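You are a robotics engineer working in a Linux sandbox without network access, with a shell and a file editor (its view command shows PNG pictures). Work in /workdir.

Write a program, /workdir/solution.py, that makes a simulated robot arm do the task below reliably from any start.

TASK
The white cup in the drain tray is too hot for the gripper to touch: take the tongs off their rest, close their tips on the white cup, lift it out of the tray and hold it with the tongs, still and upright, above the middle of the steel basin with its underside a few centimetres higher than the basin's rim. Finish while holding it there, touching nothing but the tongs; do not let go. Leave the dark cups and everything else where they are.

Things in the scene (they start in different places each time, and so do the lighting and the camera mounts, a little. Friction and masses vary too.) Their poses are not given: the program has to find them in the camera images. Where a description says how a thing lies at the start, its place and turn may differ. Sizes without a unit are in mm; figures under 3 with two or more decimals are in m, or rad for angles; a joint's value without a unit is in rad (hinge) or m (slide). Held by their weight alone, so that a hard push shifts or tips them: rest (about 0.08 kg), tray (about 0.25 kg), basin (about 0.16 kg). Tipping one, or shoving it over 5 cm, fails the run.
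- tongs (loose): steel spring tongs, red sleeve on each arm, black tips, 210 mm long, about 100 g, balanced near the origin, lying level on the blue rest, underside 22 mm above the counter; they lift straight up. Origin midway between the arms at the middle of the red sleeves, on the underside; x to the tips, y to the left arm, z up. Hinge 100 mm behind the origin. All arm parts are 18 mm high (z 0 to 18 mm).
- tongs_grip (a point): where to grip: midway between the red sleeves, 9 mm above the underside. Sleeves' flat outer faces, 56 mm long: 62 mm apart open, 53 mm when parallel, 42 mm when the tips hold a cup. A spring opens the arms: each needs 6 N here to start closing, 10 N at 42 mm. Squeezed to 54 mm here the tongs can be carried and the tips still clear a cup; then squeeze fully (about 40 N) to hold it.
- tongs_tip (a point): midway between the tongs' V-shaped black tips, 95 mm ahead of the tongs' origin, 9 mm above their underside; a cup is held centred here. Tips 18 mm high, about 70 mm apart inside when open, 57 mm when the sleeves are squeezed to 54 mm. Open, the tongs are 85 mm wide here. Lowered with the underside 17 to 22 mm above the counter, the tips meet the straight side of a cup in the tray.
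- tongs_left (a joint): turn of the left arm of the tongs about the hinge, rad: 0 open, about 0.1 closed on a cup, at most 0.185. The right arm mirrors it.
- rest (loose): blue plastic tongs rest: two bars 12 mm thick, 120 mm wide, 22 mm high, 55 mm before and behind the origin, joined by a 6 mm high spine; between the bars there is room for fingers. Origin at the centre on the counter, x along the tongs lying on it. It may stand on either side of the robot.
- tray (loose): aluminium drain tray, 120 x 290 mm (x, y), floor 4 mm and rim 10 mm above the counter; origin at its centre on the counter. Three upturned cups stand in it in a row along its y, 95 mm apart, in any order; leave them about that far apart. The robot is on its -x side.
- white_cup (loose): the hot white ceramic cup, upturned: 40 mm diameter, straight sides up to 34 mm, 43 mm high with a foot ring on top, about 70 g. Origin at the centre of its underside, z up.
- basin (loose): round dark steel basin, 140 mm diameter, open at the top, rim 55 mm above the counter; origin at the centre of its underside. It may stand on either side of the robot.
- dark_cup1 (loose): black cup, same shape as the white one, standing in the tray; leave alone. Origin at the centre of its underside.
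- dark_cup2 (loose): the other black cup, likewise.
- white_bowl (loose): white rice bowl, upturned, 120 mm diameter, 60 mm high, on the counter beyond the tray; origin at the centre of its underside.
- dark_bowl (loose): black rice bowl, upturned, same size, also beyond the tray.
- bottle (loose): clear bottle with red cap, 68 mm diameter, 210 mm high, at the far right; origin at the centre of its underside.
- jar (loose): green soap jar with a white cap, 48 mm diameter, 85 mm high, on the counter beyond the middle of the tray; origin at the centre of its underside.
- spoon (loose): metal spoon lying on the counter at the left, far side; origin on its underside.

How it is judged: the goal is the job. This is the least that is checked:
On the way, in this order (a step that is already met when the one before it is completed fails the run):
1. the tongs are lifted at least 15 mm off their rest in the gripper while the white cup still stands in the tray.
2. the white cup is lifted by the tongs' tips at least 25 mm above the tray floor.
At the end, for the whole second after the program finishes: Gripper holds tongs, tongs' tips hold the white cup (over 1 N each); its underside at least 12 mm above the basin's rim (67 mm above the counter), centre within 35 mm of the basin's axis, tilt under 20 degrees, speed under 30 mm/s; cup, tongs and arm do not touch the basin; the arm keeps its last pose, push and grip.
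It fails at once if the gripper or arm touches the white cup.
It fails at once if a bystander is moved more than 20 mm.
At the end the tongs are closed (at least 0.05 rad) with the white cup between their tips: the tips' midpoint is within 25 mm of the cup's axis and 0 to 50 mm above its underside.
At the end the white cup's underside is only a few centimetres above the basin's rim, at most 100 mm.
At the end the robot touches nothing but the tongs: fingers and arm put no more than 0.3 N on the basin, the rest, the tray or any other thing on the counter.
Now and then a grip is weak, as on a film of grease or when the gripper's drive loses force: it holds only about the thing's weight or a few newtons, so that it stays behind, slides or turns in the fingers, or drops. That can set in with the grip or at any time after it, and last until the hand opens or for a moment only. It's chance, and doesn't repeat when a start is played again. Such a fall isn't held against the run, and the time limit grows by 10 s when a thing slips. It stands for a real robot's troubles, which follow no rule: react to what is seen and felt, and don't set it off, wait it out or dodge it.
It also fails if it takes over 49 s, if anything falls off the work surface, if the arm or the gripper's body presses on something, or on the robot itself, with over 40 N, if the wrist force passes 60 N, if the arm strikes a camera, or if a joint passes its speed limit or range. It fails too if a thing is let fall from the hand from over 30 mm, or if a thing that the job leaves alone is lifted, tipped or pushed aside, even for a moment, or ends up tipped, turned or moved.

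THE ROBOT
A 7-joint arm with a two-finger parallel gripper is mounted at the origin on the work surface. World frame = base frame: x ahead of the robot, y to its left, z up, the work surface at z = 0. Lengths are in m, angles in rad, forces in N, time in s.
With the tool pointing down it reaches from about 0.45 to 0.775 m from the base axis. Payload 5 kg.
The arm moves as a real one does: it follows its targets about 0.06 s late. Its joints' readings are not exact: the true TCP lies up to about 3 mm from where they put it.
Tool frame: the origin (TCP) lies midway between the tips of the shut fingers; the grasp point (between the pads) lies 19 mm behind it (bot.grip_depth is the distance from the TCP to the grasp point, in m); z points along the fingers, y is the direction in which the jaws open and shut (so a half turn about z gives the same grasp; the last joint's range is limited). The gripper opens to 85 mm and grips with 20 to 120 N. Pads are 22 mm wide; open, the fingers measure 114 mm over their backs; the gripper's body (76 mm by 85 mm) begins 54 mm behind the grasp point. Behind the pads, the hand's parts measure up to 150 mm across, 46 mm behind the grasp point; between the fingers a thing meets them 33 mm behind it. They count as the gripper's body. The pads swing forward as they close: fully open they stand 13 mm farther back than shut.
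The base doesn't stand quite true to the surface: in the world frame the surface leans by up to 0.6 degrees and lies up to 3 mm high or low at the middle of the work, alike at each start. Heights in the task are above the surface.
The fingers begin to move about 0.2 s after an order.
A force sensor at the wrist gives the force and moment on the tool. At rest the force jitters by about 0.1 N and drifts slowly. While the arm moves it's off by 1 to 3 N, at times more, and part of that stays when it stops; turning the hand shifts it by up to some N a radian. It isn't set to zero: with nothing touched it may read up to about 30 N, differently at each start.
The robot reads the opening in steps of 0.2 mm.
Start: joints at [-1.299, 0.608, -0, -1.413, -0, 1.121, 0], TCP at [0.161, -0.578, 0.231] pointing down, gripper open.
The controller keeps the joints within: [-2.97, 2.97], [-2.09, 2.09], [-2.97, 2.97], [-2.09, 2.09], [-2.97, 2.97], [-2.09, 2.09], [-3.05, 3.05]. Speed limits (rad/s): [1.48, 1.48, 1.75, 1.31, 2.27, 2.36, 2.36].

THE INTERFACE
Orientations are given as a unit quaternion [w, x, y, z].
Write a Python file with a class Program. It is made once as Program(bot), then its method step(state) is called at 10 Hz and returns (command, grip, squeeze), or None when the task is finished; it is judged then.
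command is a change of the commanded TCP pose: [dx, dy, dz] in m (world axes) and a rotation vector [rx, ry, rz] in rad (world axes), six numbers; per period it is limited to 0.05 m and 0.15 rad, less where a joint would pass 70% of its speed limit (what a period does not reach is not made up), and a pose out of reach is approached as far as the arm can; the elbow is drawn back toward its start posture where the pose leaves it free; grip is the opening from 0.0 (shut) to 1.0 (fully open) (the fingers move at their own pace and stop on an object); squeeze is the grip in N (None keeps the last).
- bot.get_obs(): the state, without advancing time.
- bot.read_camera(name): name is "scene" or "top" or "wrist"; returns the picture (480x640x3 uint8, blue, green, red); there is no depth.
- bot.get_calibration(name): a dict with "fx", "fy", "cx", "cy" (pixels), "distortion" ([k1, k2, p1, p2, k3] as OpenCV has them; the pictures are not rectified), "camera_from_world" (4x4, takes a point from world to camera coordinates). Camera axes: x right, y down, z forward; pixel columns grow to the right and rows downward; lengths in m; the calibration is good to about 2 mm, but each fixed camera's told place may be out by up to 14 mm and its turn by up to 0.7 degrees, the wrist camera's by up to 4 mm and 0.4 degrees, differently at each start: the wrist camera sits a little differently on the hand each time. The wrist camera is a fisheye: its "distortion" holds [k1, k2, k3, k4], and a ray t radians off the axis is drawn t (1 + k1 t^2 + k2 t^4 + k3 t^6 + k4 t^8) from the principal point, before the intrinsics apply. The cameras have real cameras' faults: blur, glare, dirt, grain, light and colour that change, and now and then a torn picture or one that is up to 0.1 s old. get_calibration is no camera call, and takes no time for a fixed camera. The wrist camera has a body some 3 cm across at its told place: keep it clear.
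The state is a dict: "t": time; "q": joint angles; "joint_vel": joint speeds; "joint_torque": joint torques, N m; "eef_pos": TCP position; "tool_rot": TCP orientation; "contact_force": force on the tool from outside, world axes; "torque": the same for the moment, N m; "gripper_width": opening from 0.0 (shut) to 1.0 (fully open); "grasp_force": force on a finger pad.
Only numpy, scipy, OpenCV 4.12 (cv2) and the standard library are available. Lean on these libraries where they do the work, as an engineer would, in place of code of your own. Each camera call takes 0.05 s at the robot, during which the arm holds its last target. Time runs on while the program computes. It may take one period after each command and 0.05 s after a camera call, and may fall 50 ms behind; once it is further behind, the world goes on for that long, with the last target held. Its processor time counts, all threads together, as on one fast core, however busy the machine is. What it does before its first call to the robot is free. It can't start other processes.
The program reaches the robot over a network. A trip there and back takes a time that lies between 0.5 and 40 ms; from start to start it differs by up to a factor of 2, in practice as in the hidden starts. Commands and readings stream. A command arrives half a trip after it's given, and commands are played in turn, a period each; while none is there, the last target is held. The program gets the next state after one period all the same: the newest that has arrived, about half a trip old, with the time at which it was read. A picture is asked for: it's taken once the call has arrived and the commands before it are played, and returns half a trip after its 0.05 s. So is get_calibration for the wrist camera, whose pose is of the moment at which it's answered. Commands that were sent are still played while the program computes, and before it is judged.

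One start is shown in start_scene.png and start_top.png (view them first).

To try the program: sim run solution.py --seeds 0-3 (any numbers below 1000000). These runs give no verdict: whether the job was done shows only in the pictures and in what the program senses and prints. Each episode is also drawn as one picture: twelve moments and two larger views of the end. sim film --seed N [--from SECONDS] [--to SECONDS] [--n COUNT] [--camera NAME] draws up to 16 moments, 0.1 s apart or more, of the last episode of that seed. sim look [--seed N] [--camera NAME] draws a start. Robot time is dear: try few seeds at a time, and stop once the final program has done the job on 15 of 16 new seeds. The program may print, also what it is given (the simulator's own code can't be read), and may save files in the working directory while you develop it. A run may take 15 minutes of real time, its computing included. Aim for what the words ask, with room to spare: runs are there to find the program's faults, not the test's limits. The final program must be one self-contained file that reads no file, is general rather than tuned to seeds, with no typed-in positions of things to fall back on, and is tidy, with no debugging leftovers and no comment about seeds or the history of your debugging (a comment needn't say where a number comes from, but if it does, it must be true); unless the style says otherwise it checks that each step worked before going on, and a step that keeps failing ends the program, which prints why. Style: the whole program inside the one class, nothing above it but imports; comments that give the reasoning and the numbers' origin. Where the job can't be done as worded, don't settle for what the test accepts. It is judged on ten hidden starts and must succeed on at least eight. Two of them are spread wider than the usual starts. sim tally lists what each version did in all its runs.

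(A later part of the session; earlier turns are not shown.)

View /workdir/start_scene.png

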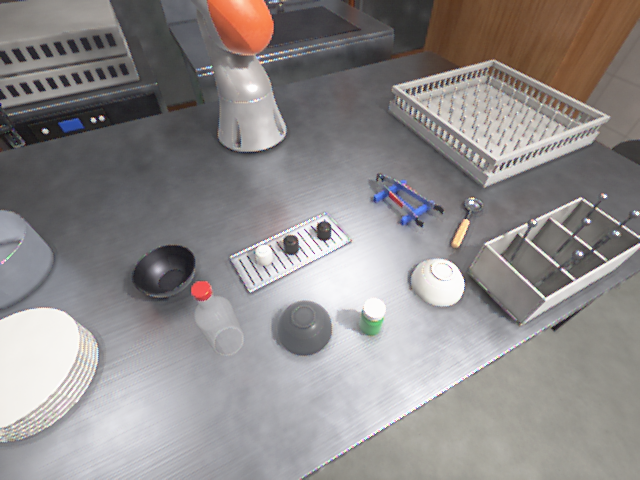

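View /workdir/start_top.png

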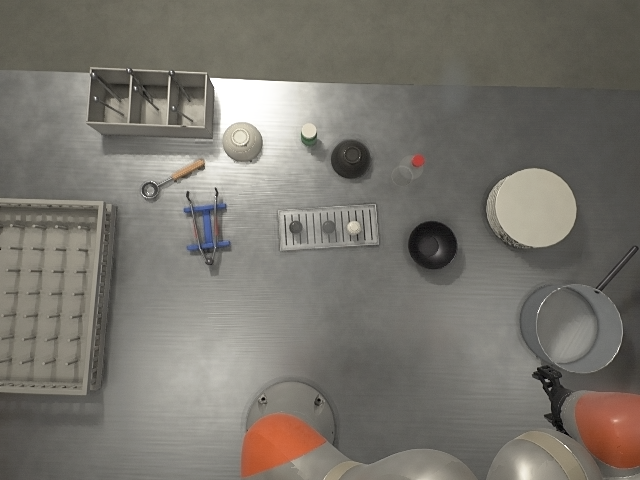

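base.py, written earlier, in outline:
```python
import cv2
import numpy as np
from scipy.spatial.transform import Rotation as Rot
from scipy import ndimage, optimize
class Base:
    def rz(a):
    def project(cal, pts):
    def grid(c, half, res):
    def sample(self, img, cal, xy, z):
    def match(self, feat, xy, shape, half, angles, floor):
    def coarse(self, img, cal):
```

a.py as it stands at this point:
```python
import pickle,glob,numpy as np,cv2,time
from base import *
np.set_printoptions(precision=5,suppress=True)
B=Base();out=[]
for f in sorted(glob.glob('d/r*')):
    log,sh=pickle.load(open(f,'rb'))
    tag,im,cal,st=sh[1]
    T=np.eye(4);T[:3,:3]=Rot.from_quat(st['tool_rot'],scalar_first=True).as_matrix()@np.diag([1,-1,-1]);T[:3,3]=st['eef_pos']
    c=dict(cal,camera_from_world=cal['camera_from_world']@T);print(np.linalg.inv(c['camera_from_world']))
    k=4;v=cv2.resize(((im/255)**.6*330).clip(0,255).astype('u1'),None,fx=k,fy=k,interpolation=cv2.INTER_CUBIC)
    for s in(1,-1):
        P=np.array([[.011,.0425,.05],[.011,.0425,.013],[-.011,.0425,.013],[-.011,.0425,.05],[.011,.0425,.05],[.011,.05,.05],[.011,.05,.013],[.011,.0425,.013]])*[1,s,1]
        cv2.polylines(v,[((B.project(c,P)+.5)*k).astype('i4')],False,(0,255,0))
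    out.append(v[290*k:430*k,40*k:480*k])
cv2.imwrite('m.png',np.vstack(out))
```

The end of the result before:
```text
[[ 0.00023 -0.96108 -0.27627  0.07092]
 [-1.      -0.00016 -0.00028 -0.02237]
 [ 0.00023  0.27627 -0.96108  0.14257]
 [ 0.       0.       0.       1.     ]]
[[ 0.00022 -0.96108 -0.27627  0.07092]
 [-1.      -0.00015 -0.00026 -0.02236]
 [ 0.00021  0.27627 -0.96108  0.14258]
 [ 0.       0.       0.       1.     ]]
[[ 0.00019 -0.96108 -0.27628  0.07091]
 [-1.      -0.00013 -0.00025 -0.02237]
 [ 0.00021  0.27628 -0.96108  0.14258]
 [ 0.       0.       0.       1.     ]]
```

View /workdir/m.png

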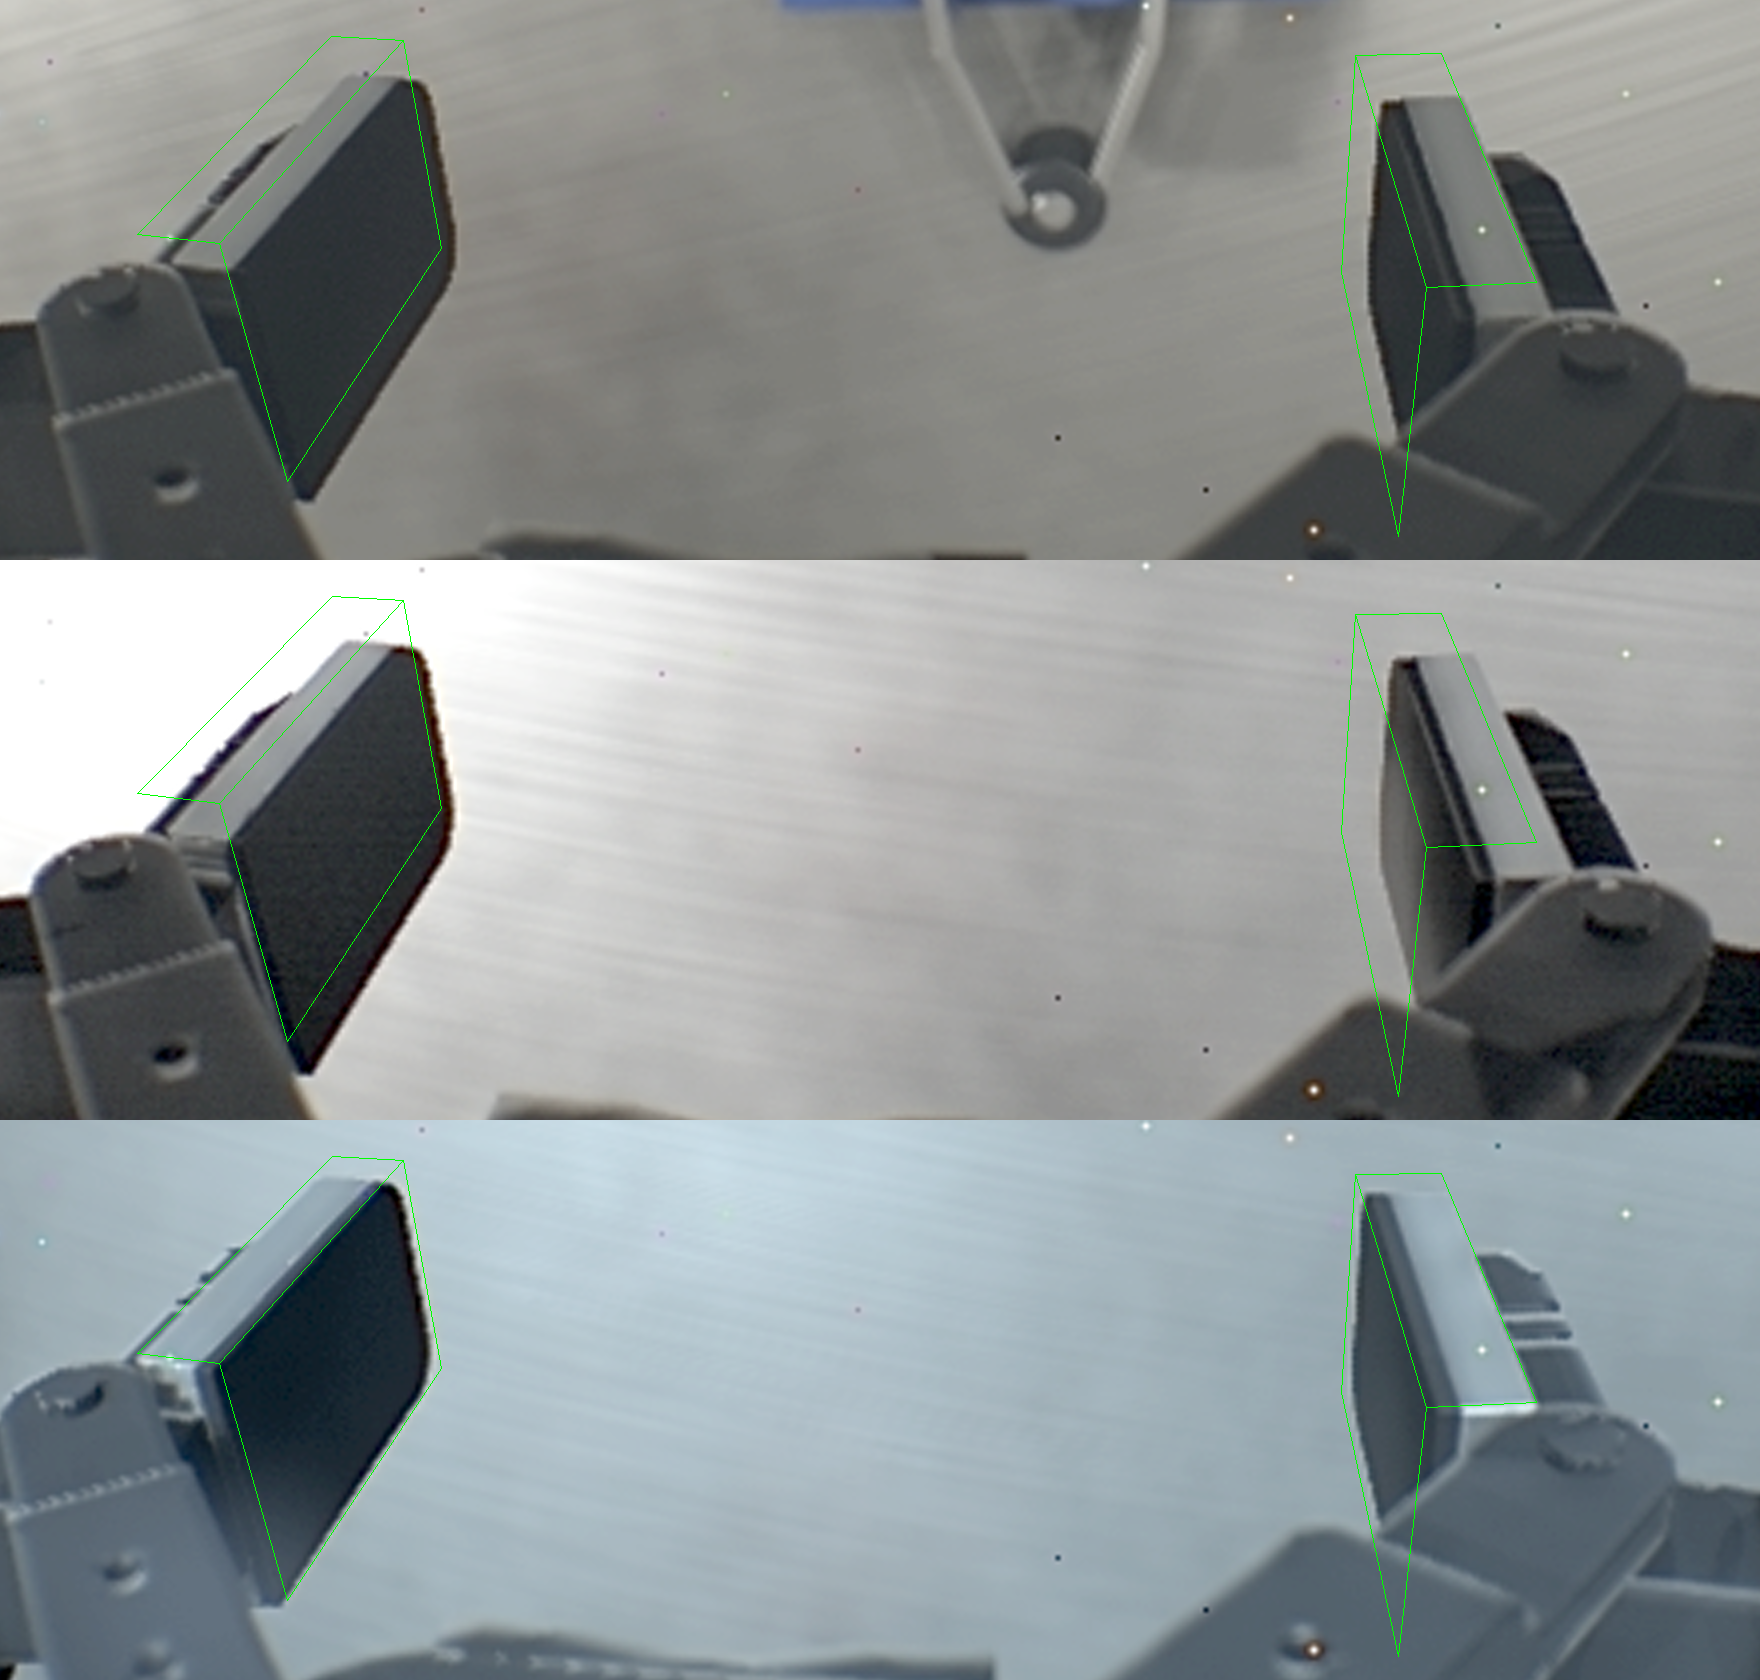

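```bash
cd /workdir; cat > fit.py <<'E'
from base import *
class F(Base):
    DARK,RED,BLUE=0,1,2
    TIP=np.array([[.082,.038],[.095,.0425],[.109,.0388]]); TH=.0016; SL=np.array([.02975,.03225,-.028]); PITCH=.021; SLOT=np.array([.045,.0016])
    @staticmethod
    def frame(p):
        T=np.eye(4);T[:3,:3]=Rot.from_euler('ZYX',np.r_[p[3:6],0,0,0][:3]).as_matrix();T[:3,3]=p[:3];return T
    def feats(self,im):
        b,g,r=cv2.split(cv2.medianBlur(im,3).astype('f4'));tot=b+g+r+30
        return np.stack([-np.log(tot),3*(r-(g+b)/2)/tot,3*(b-(r+g)/2)/tot])
    @staticmethod
    def line(a,b,n,ch,drop=0):
        a,b=np.array(a,float),np.array(b,float);u=(np.arange(n)[:,None]+.5)/n
        return np.c_[a+u*(b-a),np.tile((b-a)/np.linalg.norm(b-a),(n,1)),np.full(n,drop),np.full(n,ch)]
    @staticmethod
    def mirror(e): return e*[1,-1,1,-1,1,-1,1,1]
    @staticmethod
    def ring(x,r,z,n,ch,drop=0):
        a=np.arange(n)*2*np.pi/n;o=np.ones(n)
        return np.c_[x+r*np.cos(a),r*np.sin(a),z*o,-np.sin(a),np.cos(a),0*o,drop*o,ch*o]
    def pads(self):
        L=self.line;y=.0425
        e=np.vstack([L((-.009,y,.013),(.009,y,.013),12,0),L((-.011,y,.046),(-.011,y,.016),12,0),L((.011,y+.002,.016),(.011,y+.002,.046),12,0)])
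        return np.vstack([e,self.mirror(e)])
    def tongs(self,ang):
        L=self.line;h=.009;w=self.TH
        P=lambda i,d:(self.TIP[i,0],self.TIP[i,1]+d,h)
        e=np.vstack([L((.026,self.SL[1]-.0001,h),(-.028,self.SL[0],h),24,1,.018),L((self.SL[2],self.SL[0],h),(self.SL[2],self.SL[0]-.003,h),3,1,.018),
          L(P(2,w),P(1,w),8,0,.018),L(P(1,w),P(0,w),8,0,.018),L(P(0,-w),P(1,-w),8,0,.018),L(P(1,-w),P(2,-w),8,0,.018),L(P(2,-w),P(2,w),3,0,.018)])
        R=self.rz(-ang);e[:,:3]=(e[:,:3]+[.1,0,0])@R.T-[.1,0,0];e[:,3:6]=e[:,3:6]@R.T
        return np.vstack([e,self.mirror(e)])
    def tray(self):
        x,w=self.SLOT;L=self.line;e=[]
        for y in np.arange(-6,7)*self.PITCH:
            e+=[L((s*a,y+s*w,0),(s*b,y+s*w,0),2,0) for s in(1,-1) for a,b in((.043,.03),(-.03,-.043))]
            e+=[L((s*x,y-s*w,0),(s*x,y+s*w,0),1,0) for s in(1,-1)]
        return np.vstack(e)
    def draw(self,cal,e,p):
        T=cal['camera_from_world']@self.frame(p);eye=-T[:3,:3].T@T[:3,3]
        P=e[:,:3].copy();P[:,2]-=e[:,6]*((eye[0]-P[:,0])*e[:,4]-(eye[1]-P[:,1])*e[:,3]>0)
        uv,ah=self.project(dict(cal,camera_from_world=T),[P,P+1e-4*e[:,3:6]]);t=ah-uv
        return uv,t[:,::-1]*[1,-1]/np.linalg.norm(t,axis=1)[:,None]
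    def fit(self,f,cal,e,starts,sigma,slack):
        ch=e[:,7].astype(int)
        G=np.zeros((3,482,642,2),'f4')
        for c in set(ch):
            g=np.stack(np.gradient(cv2.GaussianBlur(f[c],(0,0),1.5))[::-1],-1);G[c,1:-1,1:-1]=g/(np.hypot(g[...,:1],g[...,1:])+.025)
        def score(uv,n):
            i=np.clip(np.rint(uv).astype(int)+1,0,[641,481]);return (G[ch,i[...,1],i[...,0]]*n).sum(-1).mean(-1)
        sh=self.grid((0,0),(slack,slack),2).reshape(-1,1,2);best=-1
        for p in starts:
            uv,n=self.draw(cal,e,p);s=score(uv+sh,n)
            if s.max()>best:best,p0,shift=s.max(),np.array(p,float),sh[s.argmax()]
        d=np.zeros(len(p0))
        for reach in (7,4,3):
            uv,n=self.draw(cal,e,p0+d*sigma);uv=uv+shift;shift=0
            s=np.arange(-reach,reach+.1,.25);X=uv[:,None]+s[:,None]*n[:,None]
            at=lambda X:ndimage.map_coordinates(f,[ch[:,None]+0*s,X[...,1],X[...,0]],order=1,mode='nearest')
            g=at(X+n[:,None])-at(X-n[:,None]);g=ndimage.gaussian_filter1d(g,2,axis=1)
            k=(g*np.exp(-.5*(s/reach)**2*.7)).argmax(1);I=np.arange(len(k));edge=X[I,k]
            w=np.clip(g[I,k]/.12,0,1)*(k>0)*(k<len(s)-1)*((edge>2)&(edge<[637,477])).all(1)
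            def res(d):
                r=((self.draw(cal,e,p0+d*sigma)[0]-edge)*n).sum(1)
                return np.r_[w*np.sign(r)*np.sqrt(np.log1p(r*r)),d]
            d=optimize.least_squares(res,d,method='lm',max_nfev=80,xtol=1e-3,ftol=1e-3).x
        p=p0+d*sigma;self.dbg=(edge,w,n)
        return p,score(*self.draw(cal,e,p))
def ov(B,im,cal,e,p,k=2):
    v=cv2.resize(((im/255)**.7*300).clip(0,255).astype('u1'),None,fx=k,fy=k,interpolation=cv2.INTER_CUBIC)
    for u in B.draw(cal,e,p)[0]: cv2.circle(v,tuple(int(x) for x in ((u+.5)*k)),1,(0,255,0),-1)
    return v
def hand(st):
    T=np.eye(4);T[:3,:3]=Rot.from_quat(st['tool_rot'],scalar_first=True).as_matrix()@np.diag([1,-1,-1]);T[:3,3]=st['eef_pos'];return T
E
cat > a.py <<'E'
import pickle,glob,time
from fit import *
np.set_printoptions(precision=1,suppress=True,linewidth=200)
B=F();out=[];U=np.array([1e3]*3+[57.3]*3)
for f in sorted(glob.glob('d/r*')):
    log,sh=pickle.load(open(f,'rb'));print(f)
    offs=[]
    for tag,im,cal,st in sh[1:]:
        if st['gripper_width']>.99:
            c=dict(cal,camera_from_world=cal['camera_from_world']@hand(st));t=time.process_time()
            p,s=B.fit(B.feats(im),c,B.pads(),[np.zeros(3)],np.full(3,.004),22);print('pad',tag,p*1e3,round(s,2),round(time.process_time()-t,3));offs.append(p)
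    off=np.median(offs,0);rest,tray,_=B.coarse(sh[0][1],sh[0][2])
    for tag,im,cal,st in sh[1:]:
        H=hand(st);M=cal['camera_from_world']@H@B.frame(off);ft=B.feats(im);cw=dict(cal,camera_from_world=M@np.linalg.inv(H));t=time.process_time()
        if tag=='tray':
            e=B.tray();p,s=B.fit(ft,cw,e,[np.r_[tray[1],.004,tray[2]+a] for a in(-.04,0,.04)],np.array([.03,.03,.005,.1]),44);print(tag,p*U[:4],round(s,2))
        elif tag in('rest','pre','down'):
            e=B.tongs(0);p,s=B.fit(ft,cw,e,[np.r_[rest[1],.031,rest[2]+a,0,0] for a in np.arange(-.12,.13,.03)],np.array([.03,.03,.005,.1,.02,.02]),60);print(tag,p*U,round(s,2),round(time.process_time()-t,3))
            if tag=='rest':out.append(ov(B,im,cw,e,p))
        elif tag!='basin':
            cw=dict(cal,camera_from_world=M);e=B.tongs((.062-st['gripper_width']*.085)/.2);tl=np.arcsin(-H[2,0])
            p,s=B.fit(ft,cw,e,[np.r_[0,0,.015,0,-tl,0]],np.array([.01,.002,.005,.01,.1,.01]),20);print(tag,p*U,round(s,2),'tip',(B.frame(p)@[.095,0,0,1])[:3]*1e3)
            if tag in('lift','up'):out.append(ov(B,im,cw,e,p))
cv2.imwrite('m.png',np.vstack([np.hstack([o[:900,200:850] for o in out[-6:][i:i+3]]) for i in(0,3)]))
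E
python3 a.py
```

View /workdir/m.png

```text
d/r1799217419.pkl
pad rest [-2.6 -2.1  0.7] 0.83 0.106
pad rest [-2.7 -2.1  0.9] 0.82 0.091
pad rest [-2.7 -2.1  1. ] 0.81 0.093
pad rest [-2.8 -2.1  1.2] 0.79 0.094
pad tray [-2.9 -2.1  0.7] 0.8 0.094
pad tray [-2.8 -2.1  0.9] 0.82 0.096
pad tray [-3.  -2.2  1.1] 0.79 0.09
pad basin [-3.7 -2.3  0.9] 0.67 0.091
rest [ 363.3 -353.7   30.   -14.8   -0.8   -1.7] 0.74 0.777
rest [ 362.9 -353.4   29.8  -14.8   -0.7   -2.1] 0.76 0.752
rest [ 362.6 -353.2   29.4  -14.8   -0.6   -1.9] 0.77 0.732
rest [ 362.4 -352.9   28.6  -14.8   -0.5   -1.3] 0.75 0.733
tray [634.1 -23.2  -1.7  10.8] 0.81
tray [633.8 -23.1  -1.9  10.8] 0.78
tray [633.5 -23.2  -1.9  10.8] 0.76
d/r1799217780.486.pkl
pad tray [-2.2 -2.8  3.1] 0.83 0.086
pad rest [-2.  -2.8  3.4] 0.78 0.093
pad pre [-2.3 -2.8  3.9] 0.72 0.088
pad down [-2.6 -2.8  4.3] 0.42 0.098
tray [467.4  15.5  -1.9   8.8] 0.79
rest [ 380.6 -364.1   28.8  -13.1   -0.3   -1.3] 0.76 0.718
pre [ 380.  -364.4   27.9  -13.1    0.    -0.4] 0.76 0.705
down [ 379.8 -364.6   27.9  -13.3    0.3   -0.1] 0.69 0.705
grip [  0.5   0.   10.7   0.7 -13.6   0.4] 0.63 tip [92.8  1.1 33. ]
lift [  0.7  -0.2   9.6   1.  -14.1  -0.3] 0.65 tip [92.9  1.4 32.7]
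hover [  0.7  -0.2   9.6   0.7 -14.5   0.1] 0.6 tip [92.6  0.9 33.3]
low [  0.8  -0.3  10.3   0.6 -14.5   0.4] 0.54 tip [92.8  0.7 34. ]
sq [  2.6  -0.   10.1   1.1 -13.3   0.8] 0.43 tip [95.1  1.7 32. ]
up [  1.4  -0.1   9.6   0.3 -15.7   0.6] 0.34 tip [92.9  0.4 35.3]
end [  7.1   0.5   8.9   0.  -16.7   0.5] 0.29 tip [98.1  0.5 36.2]
d/r1799217874.028.pkl
pad tray [-0.2 -0.4  2.3] 0.82 0.049
pad rest [-0.2 -0.5  2.6] 0.81 0.039
pad pre [-0.4 -0.5  3. ] 0.78 0.041
pad down [-1.1 -0.6  4.2] 0.71 0.039
tray [612.8   7.   -2.5  11.9] 0.79
rest [533.7 328.3  26.7 -11.1   0.7  -0.3] 0.74 0.611
pre [533.9 328.3  26.1 -11.1   0.9   0.2] 0.75 0.507
down [534.9 328.   26.2 -11.4   0.2  -1. ] 0.68 0.54
grip [-5.6 -0.3 10.3 -0.4 -2.   0.2] 0.48 tip [89.4 -1.  13.6]
lift [ 2.2 -0.3  9.1 -0.5 -0.7 -0.2] 0.41 tip [97.2 -1.1 10.2]
hover [ 1.5 -0.3  8.7 -0.6 -0.8  0. ] 0.37 tip [96.5 -1.3 10. ]
low [-4.4 -0.3 10.8 -0.9  1.8  0. ] 0.58 tip [90.5 -1.7  7.8]
sq [-6.1 -1.  13.7 -1.5  1.2 -0.8] 0.5 tip [88.8 -3.6 11.7]
up [-0.8 -1.1 10.1 -0.7 -1.5 -0.5] 0.32 tip [94.2 -2.2 12.6]
end [-9.  -0.8 10.7 -0.9 -5.7  0.1] 0.35 tip [85.5 -2.3 20.1]
```

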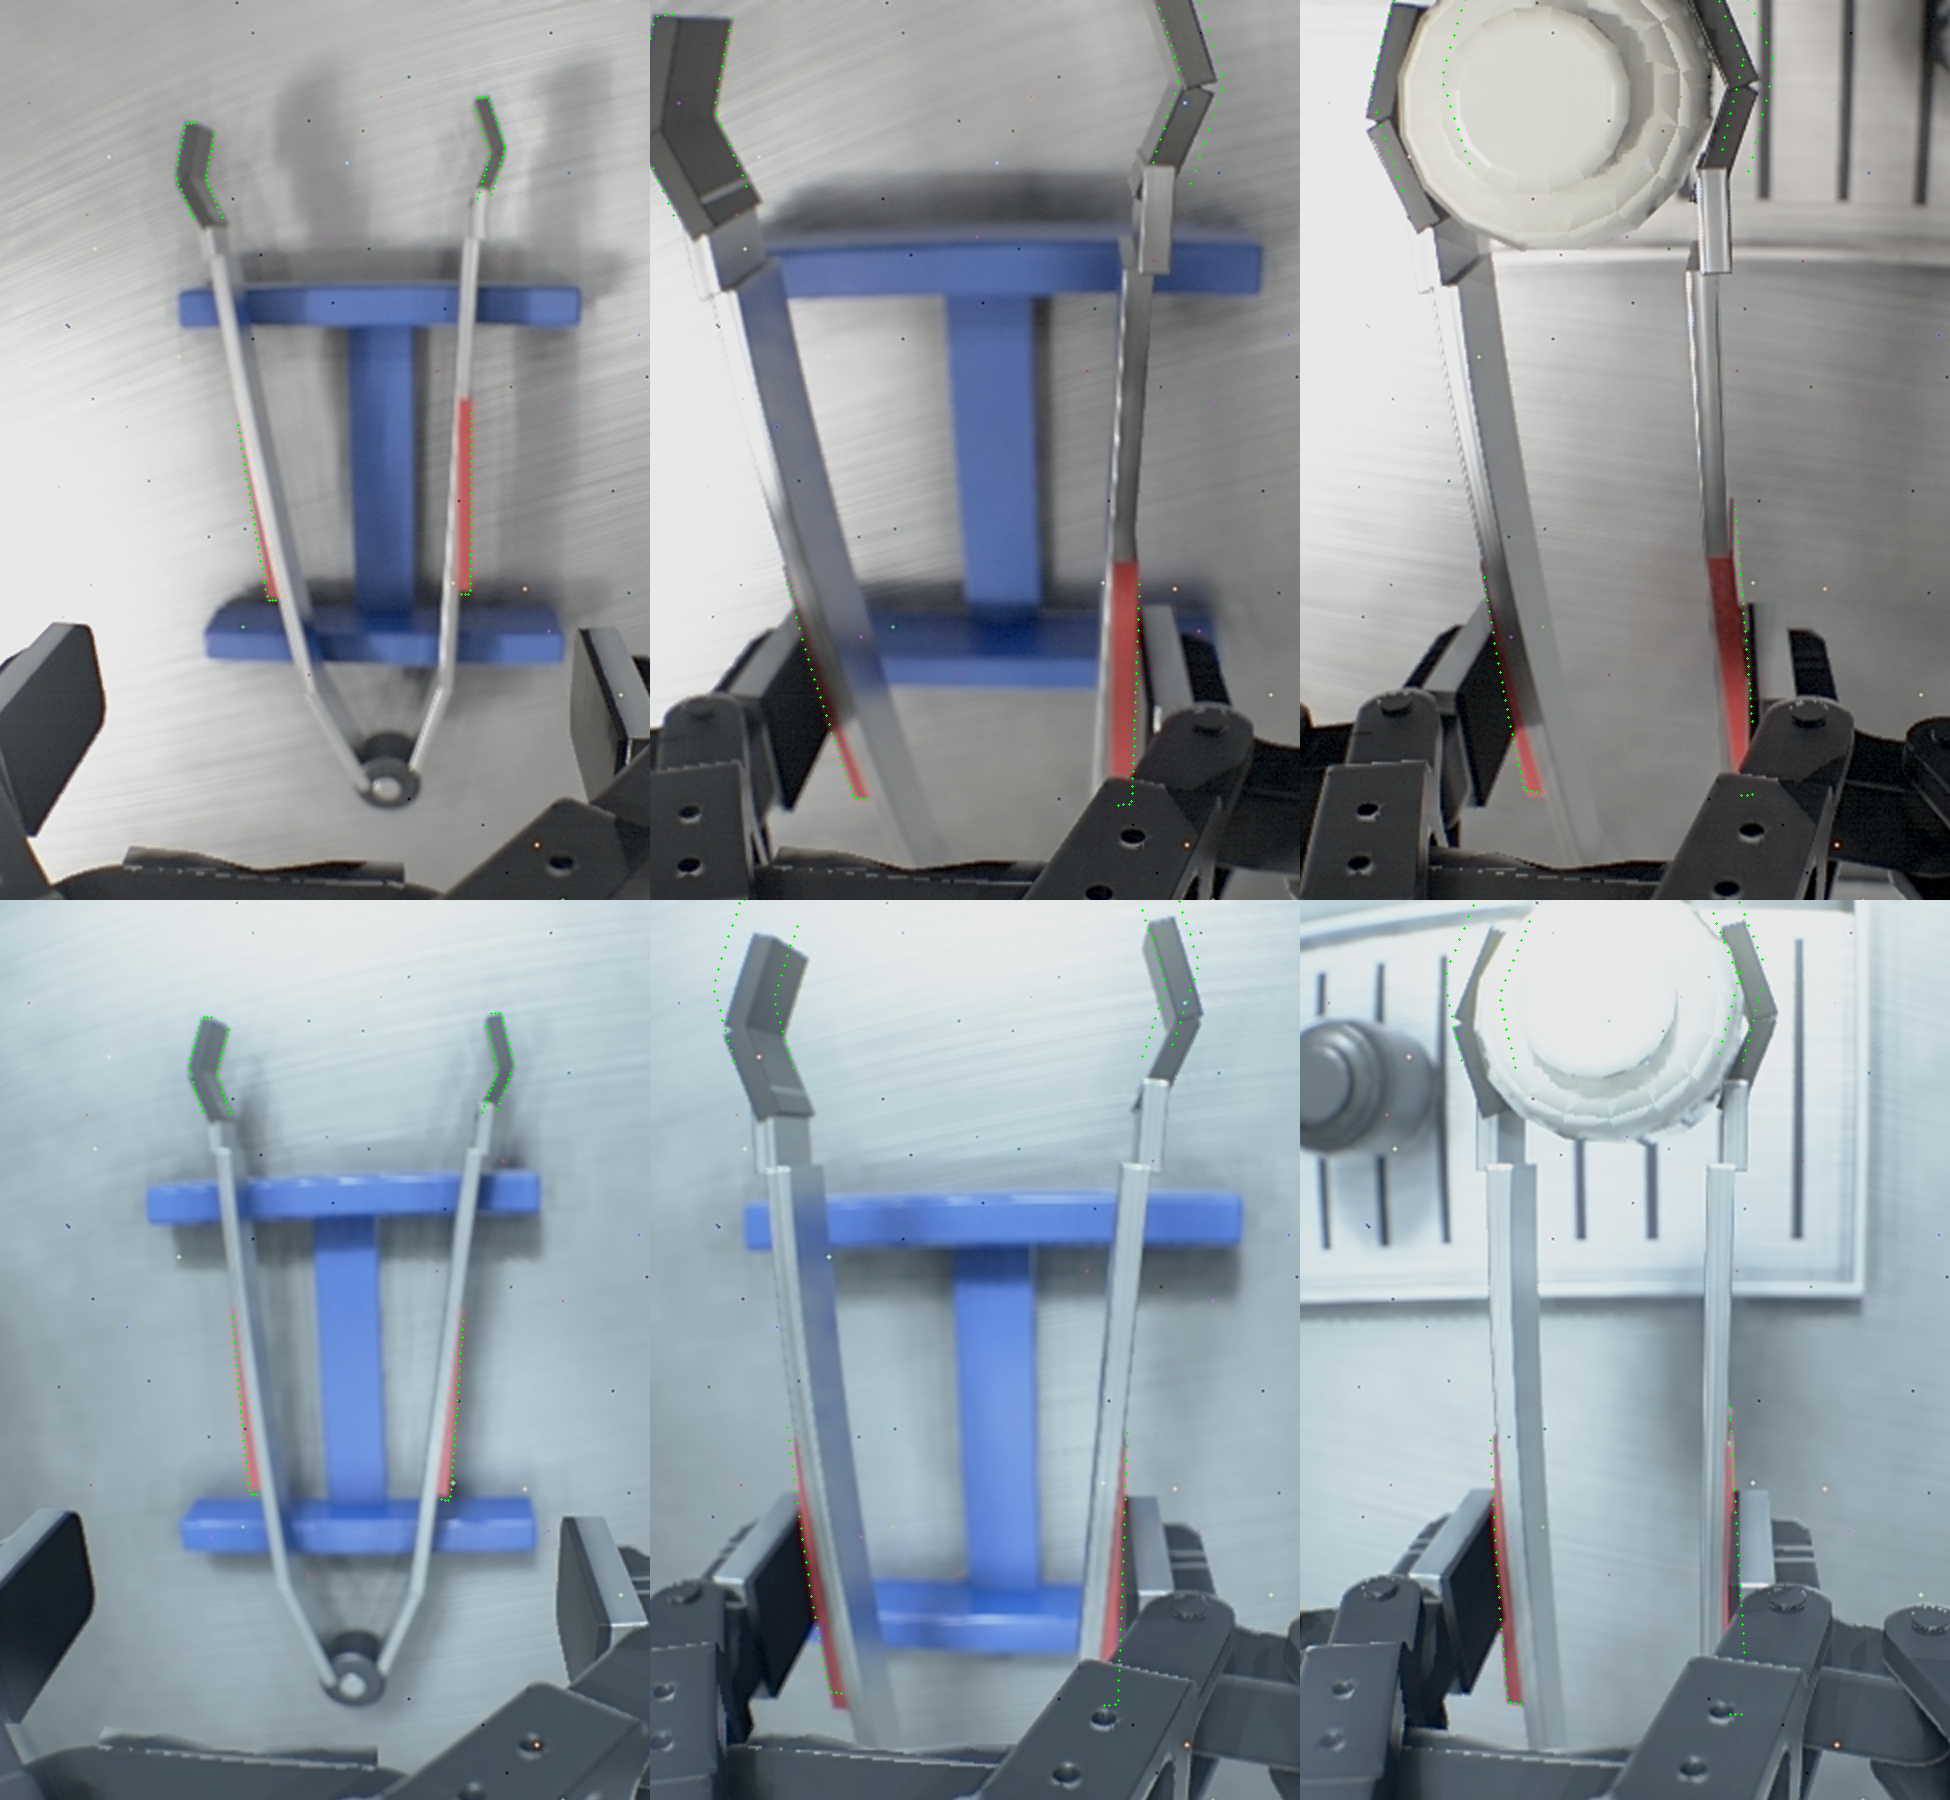

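```bash
cd /workdir; python3 - <<'E'
s=open('fit.py').read()
s=s.replace("""    def draw(self,cal,e,p):
""","""    def draw(self,cal,e,p):
        if len(p)>6:
            e=e.copy();a=-p[6]*np.sign(e[:,1]);z=np.exp(1j*a)
            q=(e[:,0]+.1+1j*e[:,1])*z-.1;d=(e[:,3]+1j*e[:,4])*z;e[:,0],e[:,1],e[:,3],e[:,4]=q.real,q.imag,d.real,d.imag
""")
open('fit.py','w').write(s)
E
cat > a.py <<'E'
import pickle,glob,time
from fit import *
np.set_printoptions(precision=2,suppress=True,linewidth=200)
B=F();U=np.array([1e3]*3+[57.3]*3+[1e3])
eps=[]
for f in sorted(glob.glob('d/r*')):
    log,sh=pickle.load(open(f,'rb'));offs=[]
    for tag,im,cal,st in sh[1:3]:
        c=dict(cal,camera_from_world=cal['camera_from_world']@hand(st))
        offs.append(B.fit(B.feats(im),c,B.pads(),[np.zeros(3)],np.full(3,.004),22)[0])
    off=np.median(offs,0);rest,tray,_=B.coarse(sh[0][1],sh[0][2]);v=[]
    for tag,im,cal,st in sh[1:]:
        H=hand(st);M=cal['camera_from_world']@H@B.frame(off);v.append((tag,B.feats(im),dict(cal,camera_from_world=M@np.linalg.inv(H)),H,st,im))
    tag,ft,cw,*_=[x for x in v if x[0]=='rest'][0]
    p,s=B.fit(ft,cw,B.tongs(0),[np.r_[rest[1],.031,rest[2]+a,0,0] for a in np.arange(-.12,.13,.03)],np.array([.03,.03,.005,.1,.02,.02]),60)
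    eps.append([p,v])
def setsh(x): B.TIP=x[:6].reshape(3,2);B.TH=x[6];B.SL=x[7:10]
x0=np.r_[B.TIP.ravel(),B.TH,B.SL];x=x0.copy()
for it in range(3):
    obs=[]
    for i,(p,v) in enumerate(eps):
        for tag,ft,cw,*_ in v:
            if tag in('rest','pre','down'):
                B.fit(ft,cw,B.tongs(0),[p],np.array([.03,.03,.005,.1,.02,.02]),4);obs.append((i,cw,*B.dbg))
    def res(y):
        setsh(y[:10]);e=B.tongs(0);r=[(y[:10]-x0)/[.0005,.002,.001,.002,.002,.002,.001,.001,.001,.0003],(y[10:].reshape(-1,6)[:,4:]/.005).ravel()]
        for i,cw,edge,w,n in obs: r.append(w*((B.draw(cw,e,y[10+6*i:16+6*i])[0]-edge)*n).sum(1))
        return np.concatenate(r)
    y=optimize.least_squares(res,np.r_[x,np.ravel([e[0] for e in eps])],loss='soft_l1',x_scale=.001).x;x=y[:10];setsh(x)
    for i in range(3):eps[i][0]=y[10+6*i:16+6*i]
    print(x*1e3,[e[0]*U[:6] for e in eps])
out=[]
for p,v in eps:
    for tag,ft,cw,H,st,im in v:
        if tag in('rest','pre','down'):
            q,s=B.fit(ft,cw,B.tongs(0),[p],np.array([.03,.03,.005,.1,.02,.02]),4);print(tag,q*U[:6],round(s,2))
        if tag=='down':
            T=np.linalg.inv(H)@B.frame(p);g=np.r_[T[:3,3],Rot.from_matrix(T[:3,:3]).as_euler('ZYX')];print(' inhand',g*U[:6]);g[[1,3,5]]=0;g[2]-=.002
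        if tag in('grip','lift','hover','low','sq','up','end'):
            c=dict(cw,camera_from_world=cw['camera_from_world']@H);a=(.061-st['gripper_width']*.085)/.2+.01
            q,s=B.fit(ft,c,B.tongs(0),[np.r_[g,a+k] for k in(-.01,0,.01)],np.array([.01,.001,.002,.01,.05,.005,.02]),12);print(tag,q*U,round(s,2),round(st['gripper_width']*85,1),'tip',(B.frame(q)@[.095,0,0,1])[:3]*1e3)
            if tag in('lift','hover','up'):out.append(ov(B,im,c,B.tongs(0),q))
cv2.imwrite('m.png',np.vstack([np.hstack([o[:900,150:850] for o in out[-6:][i:i+3]]) for i in(0,3)]))
E
python3 a.py
```

View /workdir/m.png

```text
[ 81.98  37.71  95.29  43.28 109.93  39.51   1.51  30.15  32.76 -28.02] [array([ 361.92, -352.9 ,   27.45,  -14.74,   -0.52,   -2.84]), array([ 379.21, -363.98,   27.37,  -13.08,    0.39,   -0.97]), array([533.05, 328.66,  24.37, -11.1 ,   0.94,  -0.16])]
[ 81.98  37.57  95.12  43.29 109.73  39.5    1.46  30.19  32.76 -28.  ] [array([ 362.05, -352.95,   27.52,  -14.74,   -0.65,   -3.05]), array([ 379.38, -364.03,   27.46,  -13.09,    0.34,   -1.08]), array([533.19, 328.61,  24.49, -11.12,   0.84,  -0.43])]
[ 81.98  37.52  95.03  43.3  109.68  39.5    1.45  30.18  32.77 -27.99] [array([ 362.09, -352.97,   27.57,  -14.74,   -0.66,   -3.09]), array([ 379.38, -364.02,   27.47,  -13.1 ,    0.32,   -1.13]), array([533.21, 328.61,  24.52, -11.12,   0.82,  -0.47])]
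rest [ 362.67 -353.37   26.97  -14.72   -0.66   -2.95] 0.73
rest [ 362.2  -353.11   27.48  -14.71   -0.73   -3.38] 0.76
rest [ 361.97 -352.91   27.28  -14.71   -0.96   -3.38] 0.77
rest [ 361.85 -352.68   27.07  -14.75   -0.97   -3.24] 0.76
rest [ 380.11 -363.78   27.14  -13.06   -0.02   -2.23] 0.75
pre [ 379.27 -363.84   26.94  -13.09    0.23   -0.85] 0.75
down [ 379.09 -364.05   27.57  -13.26    0.32   -0.84] 0.69
 inhand [  2.1    7.63  11.88   2.98 -12.67  -1.8 ]
grip [  0.01   0.41   9.44   1.11 -12.59  -0.5   37.13] 0.68 54.3 tip [92.71  2.21 30.15]
lift [  5.5    0.64   8.05   0.33 -12.7   -0.3   32.55] 0.5 54.2 tip [98.17  1.17 28.94]
hover [  5.13   0.68   7.59   0.5  -12.3   -0.27  31.97] 0.54 54.2 tip [97.95  1.49 27.83]
low [ 0.25  0.6   7.36  1.01 -8.28 -0.41 32.07] 0.59 54.2 tip [94.25  2.25 21.05]
sq [  2.03  -0.02  10.88   0.74 -14.57  -0.03 109.19] 0.37 41.3 tip [93.97  1.16 34.77]
up [  2.93   0.39   9.42  -0.11 -16.78   0.24 109.87] 0.37 41.3 tip [93.88  0.21 36.83]
end [  1.58  -0.08  10.33   0.54 -14.72   0.06 109.67] 0.33 41.3 tip [93.46  0.79 34.47]
rest [533.1  328.65  24.76 -10.99   1.06  -0.57] 0.73
pre [533.28 328.56  24.76 -11.09   0.67  -1.09] 0.74
down [533.24 328.58  24.47 -11.2    0.78  -0.38] 0.76
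 inhand [-3.83  0.    8.52 -2.12  0.82 -0.47]
grip [-4.72 -0.09  7.81 -0.91  1.17  0.01 39.86] 0.65 54.2 tip [90.25 -1.6   5.88]
lift [-4.71 -0.08  6.41 -1.09 -0.66 -0.06 42.01] 0.59 54.2 tip [90.26 -1.88  7.5 ]
hover [-4.25  0.12  5.9  -1.08  0.06 -0.03 40.32] 0.52 54.2 tip [90.74 -1.67  5.81]
low [-4.45 -0.02  6.16 -0.82  0.67  0.02 38.83] 0.46 54.2 tip [90.54 -1.37  5.05]
sq [-5.34  0.34  4.01 -1.21  2.22 -0.21 96.61] 0.56 40.7 tip [89.57 -1.66  0.33]
up [ -3.44  -0.58   6.82  -0.41  -1.79   0.04 101.09] 0.38 40.7 tip [91.51 -1.25  9.78]
end [ -7.82  -0.22   5.49  -0.24  -1.5    0.21 101.  ] 0.43 40.7 tip [87.15 -0.61  7.97]
```

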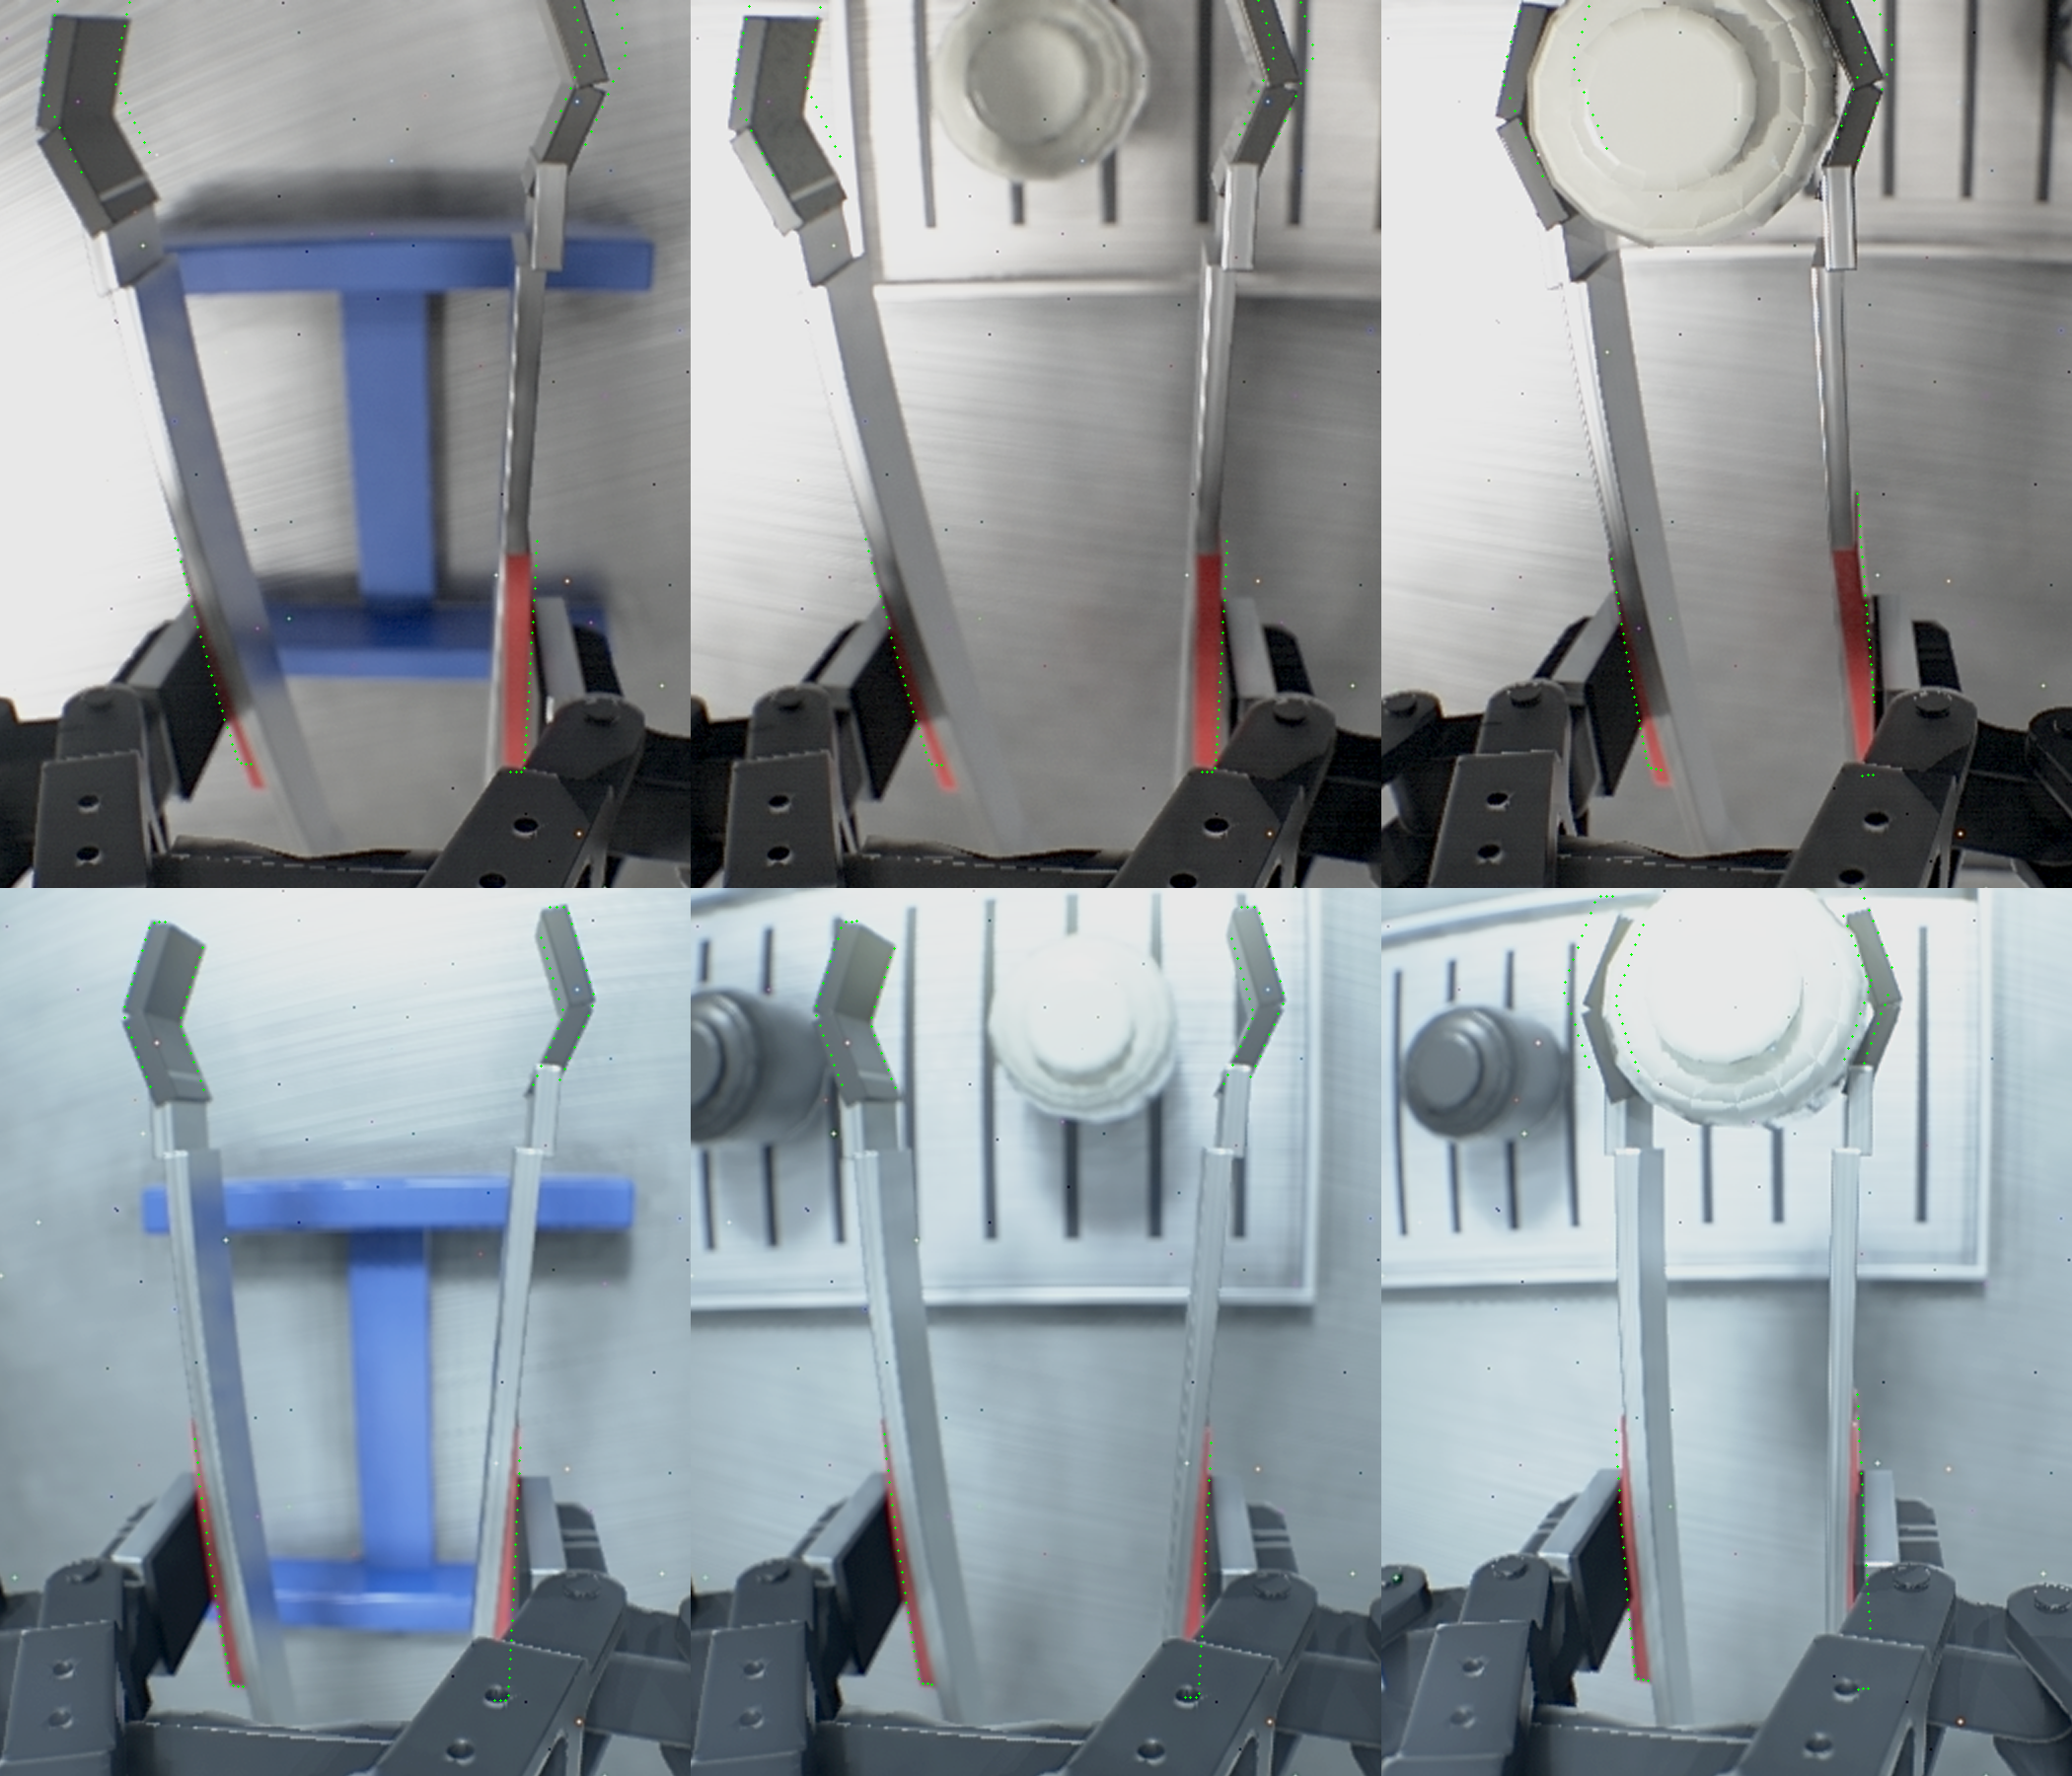

